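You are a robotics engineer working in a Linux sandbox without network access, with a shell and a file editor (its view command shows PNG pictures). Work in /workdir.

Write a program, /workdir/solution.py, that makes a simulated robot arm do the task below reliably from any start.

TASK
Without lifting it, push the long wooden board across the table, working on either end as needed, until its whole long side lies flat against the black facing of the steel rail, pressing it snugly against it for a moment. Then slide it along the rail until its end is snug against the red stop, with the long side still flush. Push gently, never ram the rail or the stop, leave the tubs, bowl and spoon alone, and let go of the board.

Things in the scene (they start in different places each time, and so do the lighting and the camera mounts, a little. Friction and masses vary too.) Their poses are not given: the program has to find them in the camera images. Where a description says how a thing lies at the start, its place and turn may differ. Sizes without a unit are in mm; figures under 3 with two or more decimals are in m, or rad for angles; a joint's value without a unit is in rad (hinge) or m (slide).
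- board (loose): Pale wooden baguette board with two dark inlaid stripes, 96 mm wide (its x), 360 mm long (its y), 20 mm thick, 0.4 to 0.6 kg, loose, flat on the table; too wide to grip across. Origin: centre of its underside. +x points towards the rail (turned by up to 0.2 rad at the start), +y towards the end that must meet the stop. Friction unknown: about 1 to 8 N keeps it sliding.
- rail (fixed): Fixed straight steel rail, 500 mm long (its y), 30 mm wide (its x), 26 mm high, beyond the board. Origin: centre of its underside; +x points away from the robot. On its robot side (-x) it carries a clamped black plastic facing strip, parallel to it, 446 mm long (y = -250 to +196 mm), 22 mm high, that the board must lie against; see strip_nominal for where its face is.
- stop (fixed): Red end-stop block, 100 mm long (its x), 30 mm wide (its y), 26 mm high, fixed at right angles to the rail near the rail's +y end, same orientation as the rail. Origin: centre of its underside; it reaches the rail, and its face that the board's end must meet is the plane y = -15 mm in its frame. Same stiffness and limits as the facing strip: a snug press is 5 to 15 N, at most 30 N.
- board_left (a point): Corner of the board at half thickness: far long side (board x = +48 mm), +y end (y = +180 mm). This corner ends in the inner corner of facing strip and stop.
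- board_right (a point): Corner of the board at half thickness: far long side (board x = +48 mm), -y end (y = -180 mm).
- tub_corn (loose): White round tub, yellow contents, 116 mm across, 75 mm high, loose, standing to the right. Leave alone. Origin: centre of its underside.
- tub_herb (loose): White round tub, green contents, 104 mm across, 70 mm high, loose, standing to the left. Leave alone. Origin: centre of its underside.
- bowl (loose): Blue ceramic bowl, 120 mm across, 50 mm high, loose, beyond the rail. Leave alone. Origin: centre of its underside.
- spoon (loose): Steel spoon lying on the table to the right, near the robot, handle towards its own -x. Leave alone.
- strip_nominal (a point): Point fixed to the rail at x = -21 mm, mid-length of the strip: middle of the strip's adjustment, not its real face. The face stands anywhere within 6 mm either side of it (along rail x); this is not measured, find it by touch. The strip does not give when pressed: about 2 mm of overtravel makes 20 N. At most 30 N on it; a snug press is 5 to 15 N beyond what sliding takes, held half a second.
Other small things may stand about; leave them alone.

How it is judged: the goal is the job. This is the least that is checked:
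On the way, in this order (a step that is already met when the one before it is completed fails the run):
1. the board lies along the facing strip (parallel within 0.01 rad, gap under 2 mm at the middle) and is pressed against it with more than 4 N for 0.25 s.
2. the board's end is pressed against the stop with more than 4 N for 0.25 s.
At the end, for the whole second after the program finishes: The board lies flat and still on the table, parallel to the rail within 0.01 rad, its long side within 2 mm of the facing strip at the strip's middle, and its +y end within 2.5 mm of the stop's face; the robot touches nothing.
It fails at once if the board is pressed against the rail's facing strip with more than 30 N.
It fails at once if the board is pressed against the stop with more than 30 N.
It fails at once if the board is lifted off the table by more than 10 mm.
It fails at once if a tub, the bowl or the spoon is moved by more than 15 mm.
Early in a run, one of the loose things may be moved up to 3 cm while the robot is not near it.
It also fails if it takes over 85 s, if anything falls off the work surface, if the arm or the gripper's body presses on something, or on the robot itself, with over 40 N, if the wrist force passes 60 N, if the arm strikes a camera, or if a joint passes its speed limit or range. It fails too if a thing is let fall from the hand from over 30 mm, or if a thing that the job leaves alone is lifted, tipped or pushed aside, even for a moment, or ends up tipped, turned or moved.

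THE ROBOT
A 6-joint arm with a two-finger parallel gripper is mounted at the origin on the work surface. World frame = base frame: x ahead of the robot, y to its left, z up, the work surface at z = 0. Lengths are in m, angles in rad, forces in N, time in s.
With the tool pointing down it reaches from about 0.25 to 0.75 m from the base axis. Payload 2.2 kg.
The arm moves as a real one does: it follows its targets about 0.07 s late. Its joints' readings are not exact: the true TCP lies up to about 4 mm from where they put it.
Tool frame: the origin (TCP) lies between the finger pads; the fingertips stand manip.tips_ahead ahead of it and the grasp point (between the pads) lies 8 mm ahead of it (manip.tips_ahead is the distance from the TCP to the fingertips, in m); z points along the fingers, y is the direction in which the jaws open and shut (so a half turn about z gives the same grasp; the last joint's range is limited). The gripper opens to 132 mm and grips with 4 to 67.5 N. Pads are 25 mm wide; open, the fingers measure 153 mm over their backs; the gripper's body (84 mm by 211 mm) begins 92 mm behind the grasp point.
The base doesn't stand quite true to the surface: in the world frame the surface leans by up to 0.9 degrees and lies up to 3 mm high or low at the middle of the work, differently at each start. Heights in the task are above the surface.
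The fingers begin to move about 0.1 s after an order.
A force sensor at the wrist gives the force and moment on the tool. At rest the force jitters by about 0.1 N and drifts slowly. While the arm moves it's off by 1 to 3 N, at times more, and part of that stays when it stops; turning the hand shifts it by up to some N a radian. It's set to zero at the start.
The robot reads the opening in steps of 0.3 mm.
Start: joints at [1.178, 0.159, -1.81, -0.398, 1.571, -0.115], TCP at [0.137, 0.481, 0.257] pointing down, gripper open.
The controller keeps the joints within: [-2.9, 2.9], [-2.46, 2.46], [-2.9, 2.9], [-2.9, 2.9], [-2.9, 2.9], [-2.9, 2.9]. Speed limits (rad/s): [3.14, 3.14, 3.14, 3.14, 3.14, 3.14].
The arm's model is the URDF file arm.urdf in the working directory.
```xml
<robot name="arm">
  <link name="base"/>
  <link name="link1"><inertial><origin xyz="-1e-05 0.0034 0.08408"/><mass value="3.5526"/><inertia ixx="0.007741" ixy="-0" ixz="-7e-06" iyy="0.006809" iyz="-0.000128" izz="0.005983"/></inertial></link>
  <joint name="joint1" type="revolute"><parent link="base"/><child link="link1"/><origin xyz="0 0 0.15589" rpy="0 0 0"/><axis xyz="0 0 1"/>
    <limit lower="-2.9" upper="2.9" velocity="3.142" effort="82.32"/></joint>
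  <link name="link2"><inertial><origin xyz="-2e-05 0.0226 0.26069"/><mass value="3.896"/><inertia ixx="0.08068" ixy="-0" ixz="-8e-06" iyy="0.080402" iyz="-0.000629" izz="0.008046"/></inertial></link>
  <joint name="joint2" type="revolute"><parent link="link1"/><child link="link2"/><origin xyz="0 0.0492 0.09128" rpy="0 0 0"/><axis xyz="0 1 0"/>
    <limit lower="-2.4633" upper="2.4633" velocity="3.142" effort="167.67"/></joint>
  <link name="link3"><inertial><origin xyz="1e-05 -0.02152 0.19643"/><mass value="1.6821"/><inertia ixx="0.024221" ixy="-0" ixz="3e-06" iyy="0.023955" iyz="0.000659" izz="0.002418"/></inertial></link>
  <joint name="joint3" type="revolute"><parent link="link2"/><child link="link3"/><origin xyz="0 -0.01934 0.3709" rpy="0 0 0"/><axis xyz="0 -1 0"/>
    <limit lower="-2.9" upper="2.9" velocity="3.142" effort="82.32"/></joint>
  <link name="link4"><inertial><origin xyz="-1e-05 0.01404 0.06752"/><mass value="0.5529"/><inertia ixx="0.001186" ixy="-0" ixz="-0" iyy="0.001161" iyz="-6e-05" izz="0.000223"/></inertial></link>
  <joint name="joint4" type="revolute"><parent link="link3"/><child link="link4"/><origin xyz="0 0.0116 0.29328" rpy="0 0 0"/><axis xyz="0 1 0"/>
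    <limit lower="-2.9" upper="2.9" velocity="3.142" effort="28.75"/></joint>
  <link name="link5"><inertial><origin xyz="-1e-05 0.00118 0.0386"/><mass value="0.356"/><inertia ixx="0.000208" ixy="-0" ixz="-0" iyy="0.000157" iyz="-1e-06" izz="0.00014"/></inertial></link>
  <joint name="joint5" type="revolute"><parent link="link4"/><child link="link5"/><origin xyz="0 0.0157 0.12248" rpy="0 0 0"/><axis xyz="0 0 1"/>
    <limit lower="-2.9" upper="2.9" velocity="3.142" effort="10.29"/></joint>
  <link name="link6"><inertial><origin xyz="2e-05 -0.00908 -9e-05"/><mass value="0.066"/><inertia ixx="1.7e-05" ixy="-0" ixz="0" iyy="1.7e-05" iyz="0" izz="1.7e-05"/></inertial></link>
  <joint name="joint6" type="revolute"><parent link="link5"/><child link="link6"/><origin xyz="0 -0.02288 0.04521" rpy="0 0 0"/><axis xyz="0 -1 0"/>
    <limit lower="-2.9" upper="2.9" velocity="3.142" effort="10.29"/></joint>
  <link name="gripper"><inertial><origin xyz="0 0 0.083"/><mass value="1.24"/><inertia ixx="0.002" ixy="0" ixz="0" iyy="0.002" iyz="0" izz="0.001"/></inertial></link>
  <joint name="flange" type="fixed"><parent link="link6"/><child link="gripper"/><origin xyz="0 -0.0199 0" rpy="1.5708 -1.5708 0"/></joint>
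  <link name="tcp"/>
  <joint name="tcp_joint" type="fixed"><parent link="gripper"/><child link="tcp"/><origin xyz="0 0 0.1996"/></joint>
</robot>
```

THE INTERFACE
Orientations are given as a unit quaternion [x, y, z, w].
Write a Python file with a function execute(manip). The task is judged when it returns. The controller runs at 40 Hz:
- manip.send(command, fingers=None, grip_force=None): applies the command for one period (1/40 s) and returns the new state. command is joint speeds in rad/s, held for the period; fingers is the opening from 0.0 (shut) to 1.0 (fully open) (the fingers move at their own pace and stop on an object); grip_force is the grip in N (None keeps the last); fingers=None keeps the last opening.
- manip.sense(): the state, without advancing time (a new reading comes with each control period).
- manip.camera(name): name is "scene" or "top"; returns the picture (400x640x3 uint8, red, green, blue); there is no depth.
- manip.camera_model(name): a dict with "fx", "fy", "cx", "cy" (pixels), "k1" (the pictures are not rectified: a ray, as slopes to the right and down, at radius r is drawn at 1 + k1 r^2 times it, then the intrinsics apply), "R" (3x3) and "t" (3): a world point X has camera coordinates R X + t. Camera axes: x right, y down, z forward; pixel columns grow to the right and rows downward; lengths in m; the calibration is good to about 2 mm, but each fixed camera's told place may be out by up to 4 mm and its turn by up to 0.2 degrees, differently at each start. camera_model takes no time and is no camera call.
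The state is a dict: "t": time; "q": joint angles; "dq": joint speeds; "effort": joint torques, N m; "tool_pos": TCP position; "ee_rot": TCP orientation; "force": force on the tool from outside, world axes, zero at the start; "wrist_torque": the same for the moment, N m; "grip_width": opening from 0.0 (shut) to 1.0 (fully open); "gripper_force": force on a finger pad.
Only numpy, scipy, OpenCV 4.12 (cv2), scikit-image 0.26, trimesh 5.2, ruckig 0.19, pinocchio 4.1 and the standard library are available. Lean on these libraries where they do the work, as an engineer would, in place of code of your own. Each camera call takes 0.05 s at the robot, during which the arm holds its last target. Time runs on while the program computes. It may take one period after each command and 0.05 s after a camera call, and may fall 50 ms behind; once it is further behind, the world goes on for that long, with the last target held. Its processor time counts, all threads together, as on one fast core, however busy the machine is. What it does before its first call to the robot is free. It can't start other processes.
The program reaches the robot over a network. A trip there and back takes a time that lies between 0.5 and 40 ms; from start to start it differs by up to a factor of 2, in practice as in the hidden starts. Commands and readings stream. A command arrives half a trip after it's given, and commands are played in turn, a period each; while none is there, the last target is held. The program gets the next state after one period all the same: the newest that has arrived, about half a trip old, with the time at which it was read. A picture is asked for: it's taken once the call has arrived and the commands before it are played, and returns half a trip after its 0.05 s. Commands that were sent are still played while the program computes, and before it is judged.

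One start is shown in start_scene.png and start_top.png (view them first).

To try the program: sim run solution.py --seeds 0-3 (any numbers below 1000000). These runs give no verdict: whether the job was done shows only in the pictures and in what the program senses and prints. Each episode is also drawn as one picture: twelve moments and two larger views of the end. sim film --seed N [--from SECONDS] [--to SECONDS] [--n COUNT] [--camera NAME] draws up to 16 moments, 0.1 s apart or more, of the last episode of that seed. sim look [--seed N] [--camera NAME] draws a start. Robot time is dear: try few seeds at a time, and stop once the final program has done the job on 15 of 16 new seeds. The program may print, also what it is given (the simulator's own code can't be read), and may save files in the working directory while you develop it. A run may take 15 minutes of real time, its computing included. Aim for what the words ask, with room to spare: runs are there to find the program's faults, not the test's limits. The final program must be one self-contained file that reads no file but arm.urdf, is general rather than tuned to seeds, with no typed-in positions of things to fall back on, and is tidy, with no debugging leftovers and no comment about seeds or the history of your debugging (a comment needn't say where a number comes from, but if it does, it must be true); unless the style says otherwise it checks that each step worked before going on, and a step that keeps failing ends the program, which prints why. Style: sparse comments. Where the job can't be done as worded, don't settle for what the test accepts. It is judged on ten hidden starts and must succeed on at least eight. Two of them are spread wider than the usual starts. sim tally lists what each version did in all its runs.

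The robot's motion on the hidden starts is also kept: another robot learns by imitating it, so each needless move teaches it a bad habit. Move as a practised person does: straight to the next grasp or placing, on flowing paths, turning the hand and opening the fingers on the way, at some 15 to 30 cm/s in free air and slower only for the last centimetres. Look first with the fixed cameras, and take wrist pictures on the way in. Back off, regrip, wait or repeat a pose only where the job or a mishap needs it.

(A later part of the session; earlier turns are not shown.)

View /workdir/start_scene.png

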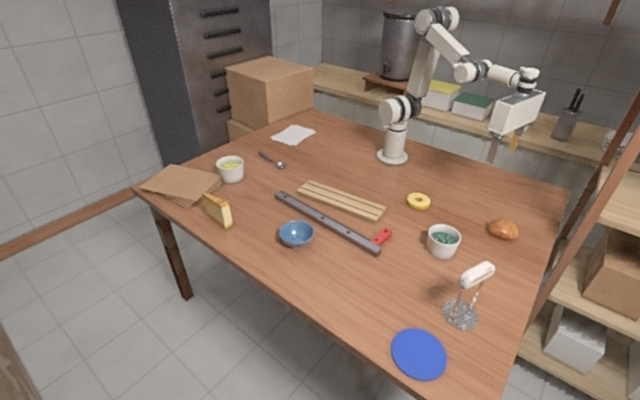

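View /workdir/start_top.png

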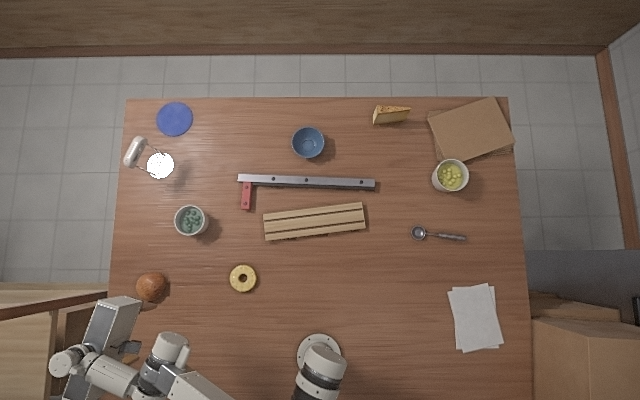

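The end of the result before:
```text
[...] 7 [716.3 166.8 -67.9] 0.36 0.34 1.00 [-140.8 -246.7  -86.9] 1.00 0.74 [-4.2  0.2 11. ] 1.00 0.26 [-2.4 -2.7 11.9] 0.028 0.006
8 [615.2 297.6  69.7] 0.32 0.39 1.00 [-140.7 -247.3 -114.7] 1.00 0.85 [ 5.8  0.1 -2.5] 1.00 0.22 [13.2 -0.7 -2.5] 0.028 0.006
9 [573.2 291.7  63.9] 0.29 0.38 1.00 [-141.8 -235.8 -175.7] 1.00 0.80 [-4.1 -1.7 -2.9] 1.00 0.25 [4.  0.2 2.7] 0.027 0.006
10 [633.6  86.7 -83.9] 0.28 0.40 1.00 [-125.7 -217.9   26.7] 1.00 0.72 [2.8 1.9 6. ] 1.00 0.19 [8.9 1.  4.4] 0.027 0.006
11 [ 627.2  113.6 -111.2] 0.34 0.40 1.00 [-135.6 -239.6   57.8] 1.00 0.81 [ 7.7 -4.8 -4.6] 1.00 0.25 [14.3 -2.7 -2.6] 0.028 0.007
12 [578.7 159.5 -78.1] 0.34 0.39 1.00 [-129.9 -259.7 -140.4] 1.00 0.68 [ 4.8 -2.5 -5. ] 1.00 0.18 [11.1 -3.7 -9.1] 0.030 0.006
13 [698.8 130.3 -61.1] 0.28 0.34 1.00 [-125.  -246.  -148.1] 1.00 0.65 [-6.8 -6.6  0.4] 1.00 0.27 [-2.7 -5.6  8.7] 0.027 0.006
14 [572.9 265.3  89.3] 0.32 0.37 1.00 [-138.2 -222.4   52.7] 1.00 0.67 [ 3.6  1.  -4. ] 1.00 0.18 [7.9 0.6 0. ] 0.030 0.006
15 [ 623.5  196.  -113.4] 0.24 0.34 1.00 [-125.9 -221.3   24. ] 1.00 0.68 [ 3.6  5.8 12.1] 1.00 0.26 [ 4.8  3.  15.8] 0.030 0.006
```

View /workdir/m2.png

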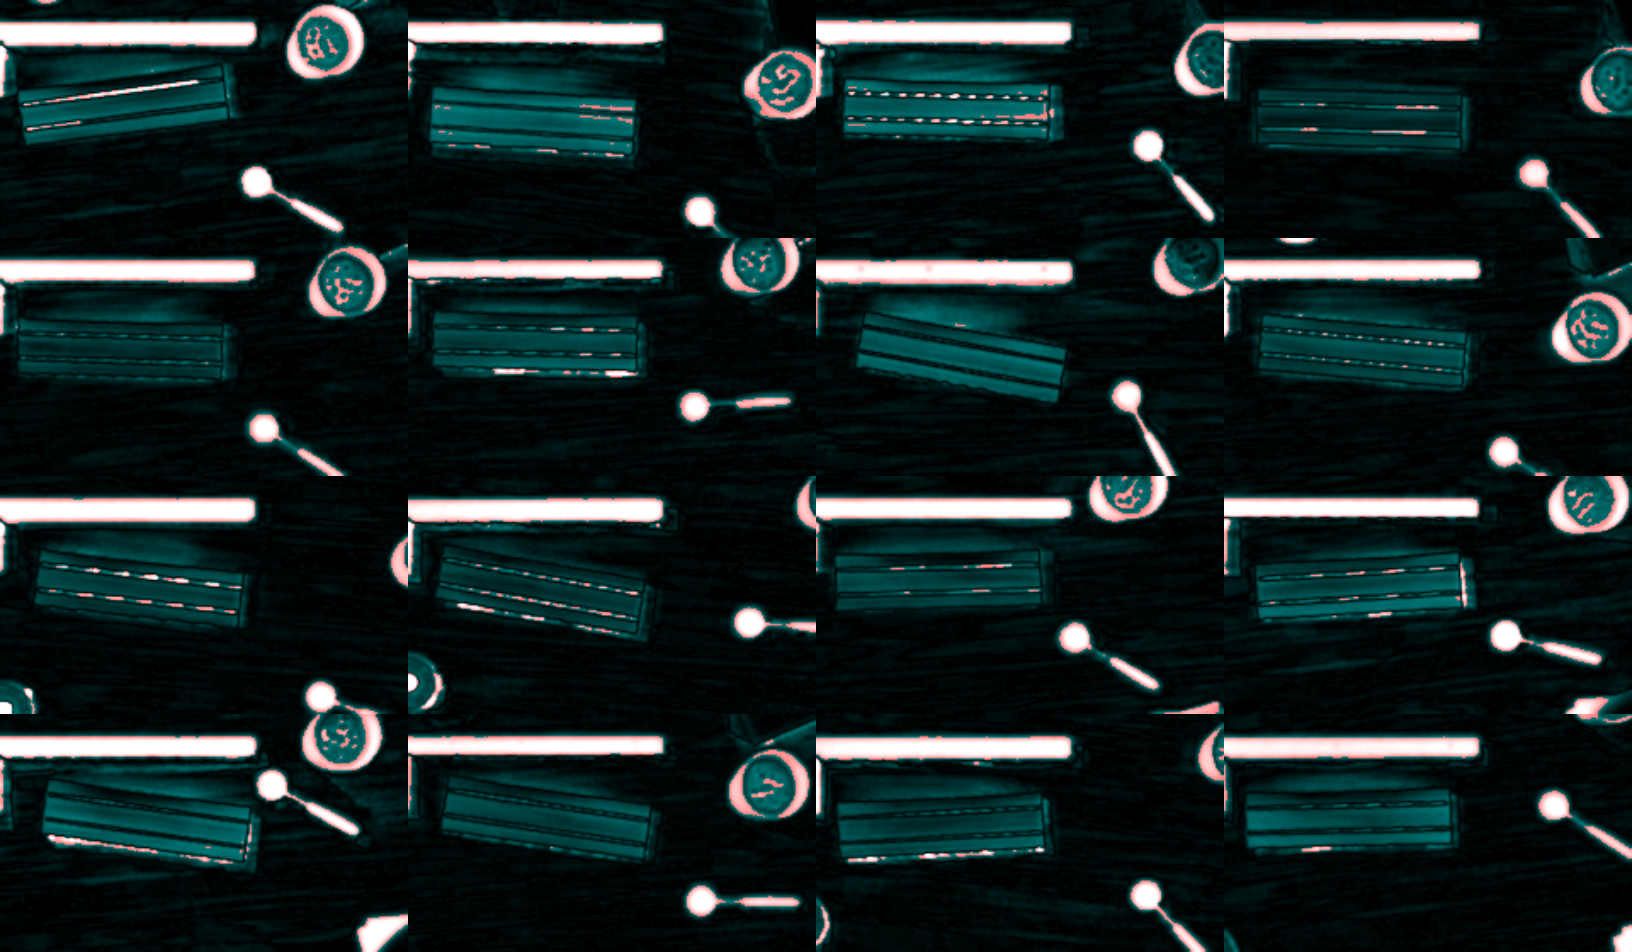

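```bash
cd /workdir; cat > solution.py <<'E'
"""Push the board flush against the rail, then slide it along to the stop.

Planar poses are (x, y, yaw). Planning is done in the rail frame, whose origin lies on the rail's
centre line, level with the stop's face. Hand positions are those of the fingertips.
"""
import cv2
import numpy as np
import pinocchio as pin
from scipy.interpolate import BPoly
from scipy.ndimage import distance_transform_edt, gaussian_filter1d, map_coordinates, uniform_filter1d
from scipy.stats import siegelslopes

cv2.setNumThreads(1)

DT = 1 / 40
BOARD_W, BOARD_L, BOARD_H, STRIPE_X = 0.096, 0.360, 0.020, 0.022
RAIL_W, RAIL_H, STRIP_X = 0.030, 0.026, -0.021
STOP_L, STOP_W = 0.100, 0.030
FINGER_W, FINGER_T, OPENING = 0.025, 0.0105, 0.132
FLUSH_X = STRIP_X - BOARD_W / 2

PUSH_Z, HOP_Z = 0.009, 0.050
FREE_SPEED, PUSH_SPEED, CREEP_SPEED, ACCEL = 0.28, 0.05, 0.008, 0.7
SIDE_STANDOFF, END_STANDOFF = 0.042, 0.013
SNUG, FORCE_GAIN, BUMP = 9.0, 0.0003, 16.0
X, Y, Z = np.eye(3)
ATTEMPTS = 3


class Failure(Exception):
    pass


# ---------------------------------------------------------------- geometry

def to_parent(pose, x, y):
    c, s = np.cos(pose[2]), np.sin(pose[2])
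    return np.array([pose[0] + c * x - s * y, pose[1] + s * x + c * y])


def compose(pose, local):
    return np.array([*to_parent(pose, local[0], local[1]), pose[2] + local[2]])


def relative(frame, pose):
    return compose((0, 0, -frame[2]), np.subtract(pose, (frame[0], frame[1], 0)))


def span(half, step):
    n = round(half / step)
    return np.arange(-n, n + 1) * step


def bezier(*points):
    return BPoly(np.array(points)[:, None], [0, 1])(np.linspace(0, 1, 150))


# ---------------------------------------------------------------- vision

class View:
    """One picture (log colour), sampled on metric grids that lie on horizontal planes."""

    def __init__(self, manip, name):
        self.image = np.log(manip.camera(name).astype(np.float32) + 8)
        self.model = manip.camera_model(name)

    def sample(self, pose, xs, ys, z):
        R, t = np.asarray(self.model["R"]), np.asarray(self.model["t"])
        fx, fy, cx, cy, k1 = (float(self.model[key]) for key in ("fx", "fy", "cx", "cy", "k1"))
        c, s = np.cos(pose[2]), np.sin(pose[2])
        origin, ex, ey = R @ (pose[0], pose[1], z) + t, R @ (c, s, 0), R @ (-s, c, 0)
        u, v, w = (np.add.outer(np.float32(origin[i] + ex[i] * xs), np.float32(ey[i] * ys)) for i in range(3))
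        u, v = u / w, v / w
        bend = 1 + k1 * (u * u + v * v)
        return cv2.remap(self.image, u * bend * fx + cx, v * bend * fy + cy, cv2.INTER_LINEAR,
                         borderMode=cv2.BORDER_REPLICATE)


def peak(values, at):
    i = int(np.clip(np.argmax(values), 1, len(values) - 2))
    a, b, c = values[i - 1:i + 2]
    return at[i] + (at[1] - at[0]) * np.clip(0.5 * (c - a) / max(2 * b - a - c, 1e-9), -1, 1)


def flanks(a, n):
    return np.roll(a, n, axis=0), np.roll(a, -n, axis=0)


def fit_line(response, xs, ys, pieces=14):
    """Line through the maxima of response, as a change of pose, and the share of pieces on it."""
    found = np.array([peak(part.mean(1), xs) for part in np.array_split(response, pieces, axis=1)])
    along = np.array([part.mean() for part in np.array_split(ys, pieces)])
    slope, offset = siegelslopes(found, along)
    good = abs(found - (offset + slope * along)) < 0.0015
    if good.sum() > 2:
        slope, offset = np.polyfit(along[good], found[good], 1)
    return np.array([offset, 0, -np.arctan(slope)]), good.mean()


def search_board(view, guess, reach, reach_yaw):
    step = 0.002
    xs, ys = span(reach + 0.034, step), span(reach + BOARD_L / 2, 2 * step)
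    inside = np.outer(abs(xs) <= reach, abs(ys) <= reach)
    candidates = []
    for turn in span(reach_yaw, 0.025):
        frame = compose(guess, (0, 0, turn))
        green = view.sample(frame, xs, ys, BOARD_H)[..., 1]
        ridge = np.minimum(*flanks(green, 5)) - green
        stripes = np.minimum(*flanks(ridge, round(STRIPE_X / step))).clip(-0.05, 0.25)
        score = np.where(inside, uniform_filter1d(stripes, round(BOARD_L / (2 * step)), axis=1), -np.inf)
        i, j = np.unravel_index(np.argmax(score), score.shape)
        candidates.append((score[i, j], compose(frame, (xs[i], ys[j], 0))))
    return max(candidates, key=lambda c: c[0])[1]


def find_board(view, guess, reach, reach_yaw):
    """World pose of the board, from its two dark stripes."""
    pose = search_board(view, guess, reach, reach_yaw)
    step = 0.001
    xs, ys = span(0.040, step), span(BOARD_L / 2 + 0.040, step)
    near, body, length = abs(xs) < 0.0065, abs(ys) < BOARD_L / 2 - 0.010, round(BOARD_L / step)
    for _ in range(3):
        green = view.sample(pose, xs, ys, BOARD_H)[..., 1]
        ridge = np.mean(flanks(green, 9), axis=0) - gaussian_filter1d(green, 1.5, axis=0)
        stripes = np.mean(flanks(ridge, round(STRIPE_X / step)), axis=0)[near]
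        change, support = fit_line(stripes[:, body], xs[near], ys[body])
        profile = stripes[len(stripes) // 2]
        contrast = np.median(profile[body])
        ends = gaussian_filter1d(profile.clip(0, contrast), 5, order=1)
        change[1] = peak(ends[:-length] - ends[length:], ys[:-length] + BOARD_L / 2)
        pose = compose(pose, change)
    if support < 0.6 or contrast < 0.06:
        raise Failure("the board is not to be seen")
    return pose


def find_stop(view):
    workspace = (0.55, 0.0, 0.0)
    xs, ys = span(0.35, 0.002), span(0.55, 0.002)
    red, green, blue = cv2.split(view.sample(workspace, xs, ys, RAIL_H))
    redness = (red - green) - 1.5 * (green - blue)
    score = cv2.blur(redness, (13, 45)) - cv2.blur(redness, (35, 65))
    i, j = np.unravel_index(np.argmax(score), score.shape)
    if score[i, j] < 0.1:
        raise Failure("the red stop is not to be seen")
    return compose(workspace, (xs[i], ys[j], 0))


def find_rail(view):
    """World pose of the rail frame, from the rail's far edge and the stop's two bolts."""
    def greyness(pose):
        red, _, blue = cv2.split(view.sample(pose, xs, ys, RAIL_H))
        return blue - red

    stop, stop_x = find_stop(view), -(STOP_L + RAIL_W) / 2
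    xs, ys = span(0.035, 0.001), np.arange(-0.44, -0.03, 0.004)
    candidates = []
    for turn in span(0.5, 0.025):
        frame = compose(compose(stop, (0, 0, turn)), (-stop_x, 0, 0))
        grey = greyness(frame).mean(1)
        score = (uniform_filter1d(grey, 26) - np.roll(uniform_filter1d(grey, 8), -21))[21:-21]
        candidates.append((score.max(), compose(frame, (xs[21 + score.argmax()], 0, 0))))
    contrast, rail = max(candidates, key=lambda c: c[0])
    near = abs(xs - RAIL_W / 2) < 0.010
    for _ in range(3):
        far_edge = -gaussian_filter1d(greyness(rail), 2.5, axis=0, order=1)
        change, support = fit_line(far_edge[near], xs[near] - RAIL_W / 2, ys)
        rail = compose(rail, change)
    if support < 0.5 or contrast < 0.12:
        raise Failure("the rail is not to be seen")
    across = span(0.030, 0.001)
    red = cv2.GaussianBlur(view.sample(rail, span(0.040, 0.001) + stop_x, across, RAIL_H)[..., 0], (0, 0), 2).T
    bolts = (np.minimum(*flanks(red, 8)) - red).clip(0).mean(1)
    near = abs(across) < 0.012
    return compose(rail, (0, peak(bolts[near], across[near]) - STOP_W / 2, 0))


class Clutter:
    """Distance to the nearest thing beyond the board's free end that is not coloured like the table."""
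    STEP, CORNER = 0.003, np.array([-0.36, -0.72])

    def __init__(self, view, rail, board):
        xs, ys = np.arange(self.CORNER[0], 0.06, self.STEP), np.arange(self.CORNER[1], -0.2, self.STEP)
        patch = cv2.GaussianBlur(view.sample(rail, xs, ys, 0.015), (0, 0), 0.8)
        tint = np.uint8(np.clip(128 + 100 * (patch[..., 1:] - patch[..., :1]), 0, 255))
        odd = sum(cv2.absdiff(c, cv2.medianBlur(c, 71)).astype(int) for c in cv2.split(tint)) > 34
        gx, gy = np.meshgrid(xs, ys, indexing="ij")
        along = to_parent(relative(board, np.zeros(3)), gx, gy)[1]
        odd &= (along < -BOARD_L / 2 - 0.004) & (gx < STRIP_X - 0.016)
        odd = cv2.morphologyEx(np.uint8(odd), cv2.MORPH_OPEN, np.ones((3, 3), np.uint8))
        odd[0, 0] = 1
        self.distance = distance_transform_edt(odd == 0) * self.STEP

    def clearance(self, x, y):
        x, y = np.broadcast_arrays(x, y)
        index = [(x - self.CORNER[0]) / self.STEP, (y - self.CORNER[1]) / self.STEP]
        return map_coordinates(self.distance, index, order=1, mode="nearest").min()


# ---------------------------------------------------------------- planning

def plan_end_contact(clutter, board):
    """Where across the board's end to push, and the room the fingers have there.

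    Pushing on the robot's side of the centre line keeps the leading corner on the strip.
    """
    ys = board[1] - BOARD_L / 2 - np.linspace(0.005, END_STANDOFF + 2 * FINGER_T, 6)
    options = [(x, clutter.clearance(x + span(FINGER_W / 2, FINGER_W / 4)[:, None], ys))
               for x in board[0] - np.linspace(0.024, 0.046, 6)]
    return max(options, key=lambda option: min(option[1], 0.015))


def plan_slant(clutter, board):
    """Sideways travel per unit of push that keeps the board off the stop and the clutter."""
    travel = FLUSH_X - board[0]
    done = np.linspace(0.2, 1, 8)[:, None]
    across = span(BOARD_W / 2, 0.008)

    def cost(slant):
        yaw = board[2] * np.clip(1 - done * travel / (0.14 * abs(board[2]) + 1e-6), 0, 1)
        poses = (board[0] + done * travel, board[1] + done * travel * slant, yaw)
        stop_gap = -to_parent(poses, across, BOARD_L / 2)[1].max()
        end_gap = clutter.clearance(*to_parent(poses, across, -BOARD_L / 2))
        _, room = plan_end_contact(clutter, (FLUSH_X, board[1] + travel * slant, 0))
        lack = np.clip([0.018 - stop_gap, 0.018 - end_gap, 0.015 - room], 0, None)
        return lack @ (2, 2, 1) + 0.002 * abs(slant)

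    return min(span(0.45, 0.05), key=cost)


# ---------------------------------------------------------------- motion

class Hand:
    """Moves the downward-pointing hand, its jaws in line with the rail, in the rail frame."""

    def __init__(self, manip, model, rail):
        self.manip, self.model, self.data = manip, model, model.createData()
        self.tcp = model.getFrameId("tcp")
        self.frame = pin.SE3(pin.rpy.rpyToMatrix(0, 0, rail[2]), np.array([rail[0], rail[1], manip.tips_ahead]))
        self.state = manip.sense()
        self.q = np.array(self.state["q"])
        pin.framesForwardKinematics(model, self.data, self.q)
        start = self.frame.actInv(self.data.oMf[self.tcp])
        self.target, self.rotation = start.translation.copy(), start.rotation.copy()
        self.fingers = 1.0

    @property
    def position(self):
        return self.frame.actInv(np.array(self.state["tool_pos"]))

    @property
    def force(self):
        return self.frame.rotation.T @ self.state["force"]

    def step(self, target):
        goal, q = self.frame * pin.SE3(self.rotation, np.array(target)), self.q.copy()
        for _ in range(3):
            pin.framesForwardKinematics(self.model, self.data, q)
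            error = pin.log6(self.data.oMf[self.tcp].actInv(goal)).vector
            J = pin.computeFrameJacobian(self.model, self.data, q, self.tcp)
            q += np.linalg.solve(J.T @ J + 1e-6 * np.eye(6), J.T @ error)
        speeds = (q - self.q) / DT
        if abs(speeds).max() > 2.5 or (abs(q) > self.model.upperPositionLimit - 0.02).any():
            raise Failure("the path leaves the arm's reach")
        self.state = self.manip.send(speeds, fingers=self.fingers)
        self.q, self.target = q, np.array(target)

    def follow(self, path, limit, start_speed=0.0, end_speed=0.0, guard=None, on_way=None):
        """Run along a dense path; limit is a speed or one per point. False if the guard stopped it."""
        lengths = np.linalg.norm(np.diff(path, axis=0), axis=1) + 1e-9
        s = np.r_[0, np.cumsum(lengths)]
        bend = np.linalg.norm(np.gradient(np.gradient(path, s, axis=0), s, axis=0), axis=1)
        v2 = np.minimum(np.square(limit), ACCEL / (bend + 1e-6))
        v2[0], v2[-1] = start_speed ** 2, end_speed ** 2
        ramp = 2 * ACCEL * s
        v2 = np.minimum.accumulate(v2 - ramp) + ramp
        v = np.sqrt((np.minimum.accumulate((v2 + ramp)[::-1])[::-1] - ramp).clip(1e-8))
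        times = np.r_[0, np.cumsum(2 * lengths / (v[1:] + v[:-1]))]
        for t in np.linspace(0, times[-1], int(times[-1] / DT) + 2)[1:]:
            if on_way:
                on_way(t / times[-1])
            self.step([np.interp(t, times, column) for column in path.T])
            if guard and guard():
                return False
        return True

    def land(self, via, spot, start_speed=0.0, fingers=1.0):
        """Fly through the control points via and come down on spot. False if something is in the way."""
        path = bezier(self.target, *via, spot)
        left = np.linalg.norm(path - spot, axis=1)
        first, turn = self.rotation, pin.log3(self.rotation.T @ np.diag([1.0, -1.0, -1.0]))
        weights = []

        def on_way(done):
            done = min(done / 0.75, 1)
            self.rotation = first @ pin.exp3(turn * done * done * (3 - 2 * done))
            self.fingers = fingers

        def touched():
            weights.append(self.force[2])
            return self.target[2] < 0.035 and len(weights) > 12 and weights[-1] - np.median(weights[-12:-4]) > 5

        if self.follow(path, np.minimum(FREE_SPEED, 0.025 + 3.5 * left), start_speed, guard=touched, on_way=on_way):
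            return True
        height = self.position[2]
        on_table = height < PUSH_Z + 0.004
        self.follow(bezier(self.target, [*self.target[:2], height + 0.005 if on_table else HOP_Z]), FREE_SPEED)
        return on_table

    def push(self, path, limit):
        """Shove the board along a path, ending at creeping speed. False if it met something hard."""
        rest = self.force
        return self.follow(path, limit, end_speed=CREEP_SPEED, guard=lambda: np.linalg.norm(self.force - rest) > BUMP)

    def press(self, axis, reach):
        """Creep along axis until the force stands SNUG above what sliding took, and hold it there."""
        places, forces, held = [], [], 0
        sliding = -self.force @ axis
        while held < 0.6 / DT:
            places.append(self.position @ axis)
            forces.append(-self.force @ axis)
            behind = places[-1] - np.array(places)
            earlier = (behind > 0.0025) & (behind < 0.006)
            if earlier.any():
                sliding = np.median(np.array(forces)[earlier])
            lack = SNUG - (forces[-1] - sliding)
            held = held + 1 if abs(lack) < 3 else 0
            speed = CREEP_SPEED if lack > SNUG - 1.5 else FORCE_GAIN * lack
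            if places[-1] > reach:
                return False
            self.step(self.target + axis * speed * DT)
        return True

    def ease_off(self, axis):
        self.follow(bezier(self.target, self.target - 0.003 * axis), 0.02, end_speed=0.02)


# ---------------------------------------------------------------- the job

class Job:
    def __init__(self, manip):
        model = pin.buildModelFromUrdf("arm.urdf")
        self.manip = manip
        top, scene = View(manip, "top"), View(manip, "scene")
        self.rail = find_rail(top)
        board = find_board(top, compose(self.rail, (-0.15, -0.24, 0)), 0.12, 0.4)
        self.board = relative(self.rail, board)
        # The arm never hides the board from the scene camera, so that one tracks it from here on.
        self.scene_rail = compose(find_board(scene, board, 0.045, 0.1), relative(board, self.rail))
        self.hand = Hand(manip, model, self.rail)

    def look(self, expected):
        seen = find_board(View(self.manip, "scene"), compose(self.scene_rail, expected), 0.045, 0.2)
        self.board = relative(self.scene_rail, seen)
        print("look", self.hand.state["t"], np.round(np.array(expected) * 1e3, 1), np.round(self.board * 1e3, 1))

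    def clutter(self):
        return Clutter(View(self.manip, "top"), self.rail, self.board)

    def side_contact(self):
        """Hand position at which the first of the open fingers meets the board's long side."""
        x, y = to_parent(self.board, -BOARD_W / 2, 0)
        return np.array([x - FINGER_W / 2 - abs(np.tan(self.board[2])) * (OPENING / 2 + FINGER_T), y, PUSH_Z])

    def push_to_rail(self):
        hand = self.hand
        spot = self.side_contact() - SIDE_STANDOFF * X
        hand.land([spot + 0.15 * Z], spot)
        self.look(self.board)
        slant = plan_slant(self.clutter(), self.board)
        heading = X + slant * Y
        contact = self.side_contact()
        contact[2] = hand.target[2]
        flush = FLUSH_X - BOARD_W / 2 - FINGER_W / 2
        end = contact + (flush - 0.014 - contact[0]) * heading
        run_up = (contact[0] - hand.target[0]) / 3
        path = np.vstack([bezier(hand.target, hand.target + run_up * X, contact - run_up * heading, contact),
                          bezier(contact, end)[1:]])
        hand.push(path, PUSH_SPEED + 3 * (contact[0] - 0.008 - path[:, 0]).clip(0))
        ok = hand.press(X, flush + 0.016)
        print("slant", slant, ok, (hand.position[0] - flush) * 1e3)
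        self.look((FLUSH_X, self.board[1] + end[1] - contact[1], 0))

    def slide_to_stop(self):
        hand = self.hand
        x, room = plan_end_contact(self.clutter(), self.board)
        print("room", room, x - self.board[0])
        x += hand.position[0] + FINGER_W / 2 + BOARD_W / 2 - self.board[0]
        hand.ease_off(X)
        spot = np.array([x, self.board[1] - BOARD_L / 2 - FINGER_T - END_STANDOFF, hand.target[2]])
        hand.land([hand.target - 0.02 * X, hand.target - 0.02 * X + 0.07 * Z, spot + 0.08 * Z, spot + 0.05 * Z], spot, 0.02, 0.0)
        home = -BOARD_L - FINGER_T
        end = np.array([x + 0.001, home - 0.012, hand.target[2]])
        hand.push(bezier(hand.target, end), PUSH_SPEED)
        ok = hand.press(Y, home + 0.014)
        print("stop", ok, (hand.position[1] - home) * 1e3)
        hand.ease_off(Y)
        clear = hand.target - 0.012 * Y
        hand.follow(bezier(hand.target, clear, clear + 0.06 * Z), FREE_SPEED, 0.02)
        self.look((self.board[0], -BOARD_L / 2, 0))


def execute(manip):
    try:
        job = Job(manip)
        job.push_to_rail()
        job.slide_to_stop()
    except Failure as why:
        print("Stopped:", why)
E
cat > wrap.txt <<'E'

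_execute=execute
def execute(manip):
    import pickle,time,os
    log=[];pics=[]
    class P:
        tips_ahead=manip.tips_ahead
        def sense(s):return manip.sense()
        def camera_model(s,n):return manip.camera_model(n)
        def camera(s,n):
            im=manip.camera(n);pics.append((manip.sense()['t'],n,im,manip.camera_model(n)));return im
        def send(s,c,**k):
            st=manip.send(c,**k);log.append((st,np.array(c),H[0].target.copy()));return st
    H=[];oi=Hand.__init__
    def ni(s,*a):oi(s,*a);H.append(s)
    Hand.__init__=ni
    try:_execute(P())
    finally:
        Hand.__init__=oi
        fin={n:(manip.camera(n),manip.camera_model(n)) for n in('top','scene')}
        pickle.dump(dict(log=log,pics=pics,fin=fin,frame=H[0].frame.homogeneous if H else None),open('last.pk','wb'))
E
cat > go.sh <<'E'
cat ${SRC:-solution.py} wrap.txt > dev.py
for i in "$@"; do sim run dev.py --seeds $i; mv last.pk data/r$i.pk; done
E
cat > pl.py <<'E'
import pickle,sys,numpy as np,cv2
def load(i):
    d=pickle.load(open(f'data/r{i}.pk','rb'));T=d['frame'];R=T[:3,:3]
    t=np.array([l[0]['t'] for l in d['log']]);p=(np.array([l[0]['tool_pos'] for l in d['log']])-T[:3,3])@R
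    f=np.array([l[0]['force'] for l in d['log']])@R;c=np.array([l[2] for l in d['log']])
    return d,t,p,f,c
def plot(t,Y,lo,hi,st,name,W=1600,H=300):
    im=np.full((H,W,3),255,'u1');px=lambda t_:(t_/t[-1]*(W-1));py=lambda y:(hi-y)/(hi-lo)*(H-1)
    for g in np.arange(lo,hi,st):cv2.line(im,(0,int(py(g))),(W,int(py(g))),(220,)*3);cv2.putText(im,'%g'%g,(0,int(py(g))),0,.4,(0,0,0))
    for g in range(int(t[-1])+1):cv2.line(im,(int(px(g)),0),(int(px(g)),H),(220,)*3);cv2.putText(im,str(g),(int(px(g)),H-3),0,.4,(0,0,0))
    for y,c in zip(Y.T,((0,0,255),(0,160,0),(255,0,0))):cv2.polylines(im,[np.c_[px(t),py(y)].astype('i4')],False,c,1,cv2.LINE_AA)
    cv2.putText(im,name,(40,15),0,.5,(0,0,0));return im
if __name__=='__main__':
  o=[]
  for i in sys.argv[1:]:
    d,t,p,f,c=load(i);o.append(plot(t,-f,-10,25,5,f'{i} -force'))
    if len(sys.argv)<4:o+=[plot(t,(c-p)*1e3,-3,3,1,'cmd-meas mm'),plot(t[1:],np.diff(p,axis=0)/np.maximum(np.diff(t),.01)[:,None]*1e3,-300,200,50,'vel')]
  cv2.imwrite('m.png',np.vstack(o))
E
bash go.sh 0 6; python3 pl.py 0 6; ls pics
```

View /workdir/m.png

```text
seed 0: ran (15.72 s)
  peaks (forces smoothed over 0.04 s; joint_speed as a share of its limit): {'wrist_N': 11.28, 'joint_speed': 0.27}
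  printed:
    look 3.3 [-126.3 -220.9  128.2] [-126.3 -220.5  128. ]
    slant 0.0 True -5.421856036506606
    look 7.1083 [ -69.  -220.5    0. ] [ -72.2 -227.6   -3.7]
    room 0.08118488512809875 -0.023999999999999994
    stop True -0.8794064228906939
    look 14.2083 [ -72.2 -180.     0. ] [ -72.5 -182.1   -6.4]
seed 0 drawn, picture: /workdir/pics/film_19_0.png
1 run
seed 6: ran (16.09 s)
  peaks (forces smoothed over 0.04 s; joint_speed as a share of its limit): {'wrist_N': 14.25, 'joint_speed': 0.32}
  printed:
    look 3.15 [-151.7 -258.  -179.9] [-151.9 -258.1 -179.9]
    slant 0.0 True -7.970259555973969
    look 7.2083 [ -69.  -258.1    0. ] [ -74.2 -248.8   -0.3]
    room 0.11651585819674565 -0.023999999999999994
    stop True -0.8163828096416359
    look 14.5833 [ -74.2 -180.     0. ] [ -74.5 -180.7   -4.1]
seed 6 drawn, picture: /workdir/pics/film_20_6.png
1 run
film_19_0.png
film_20_6.png
```

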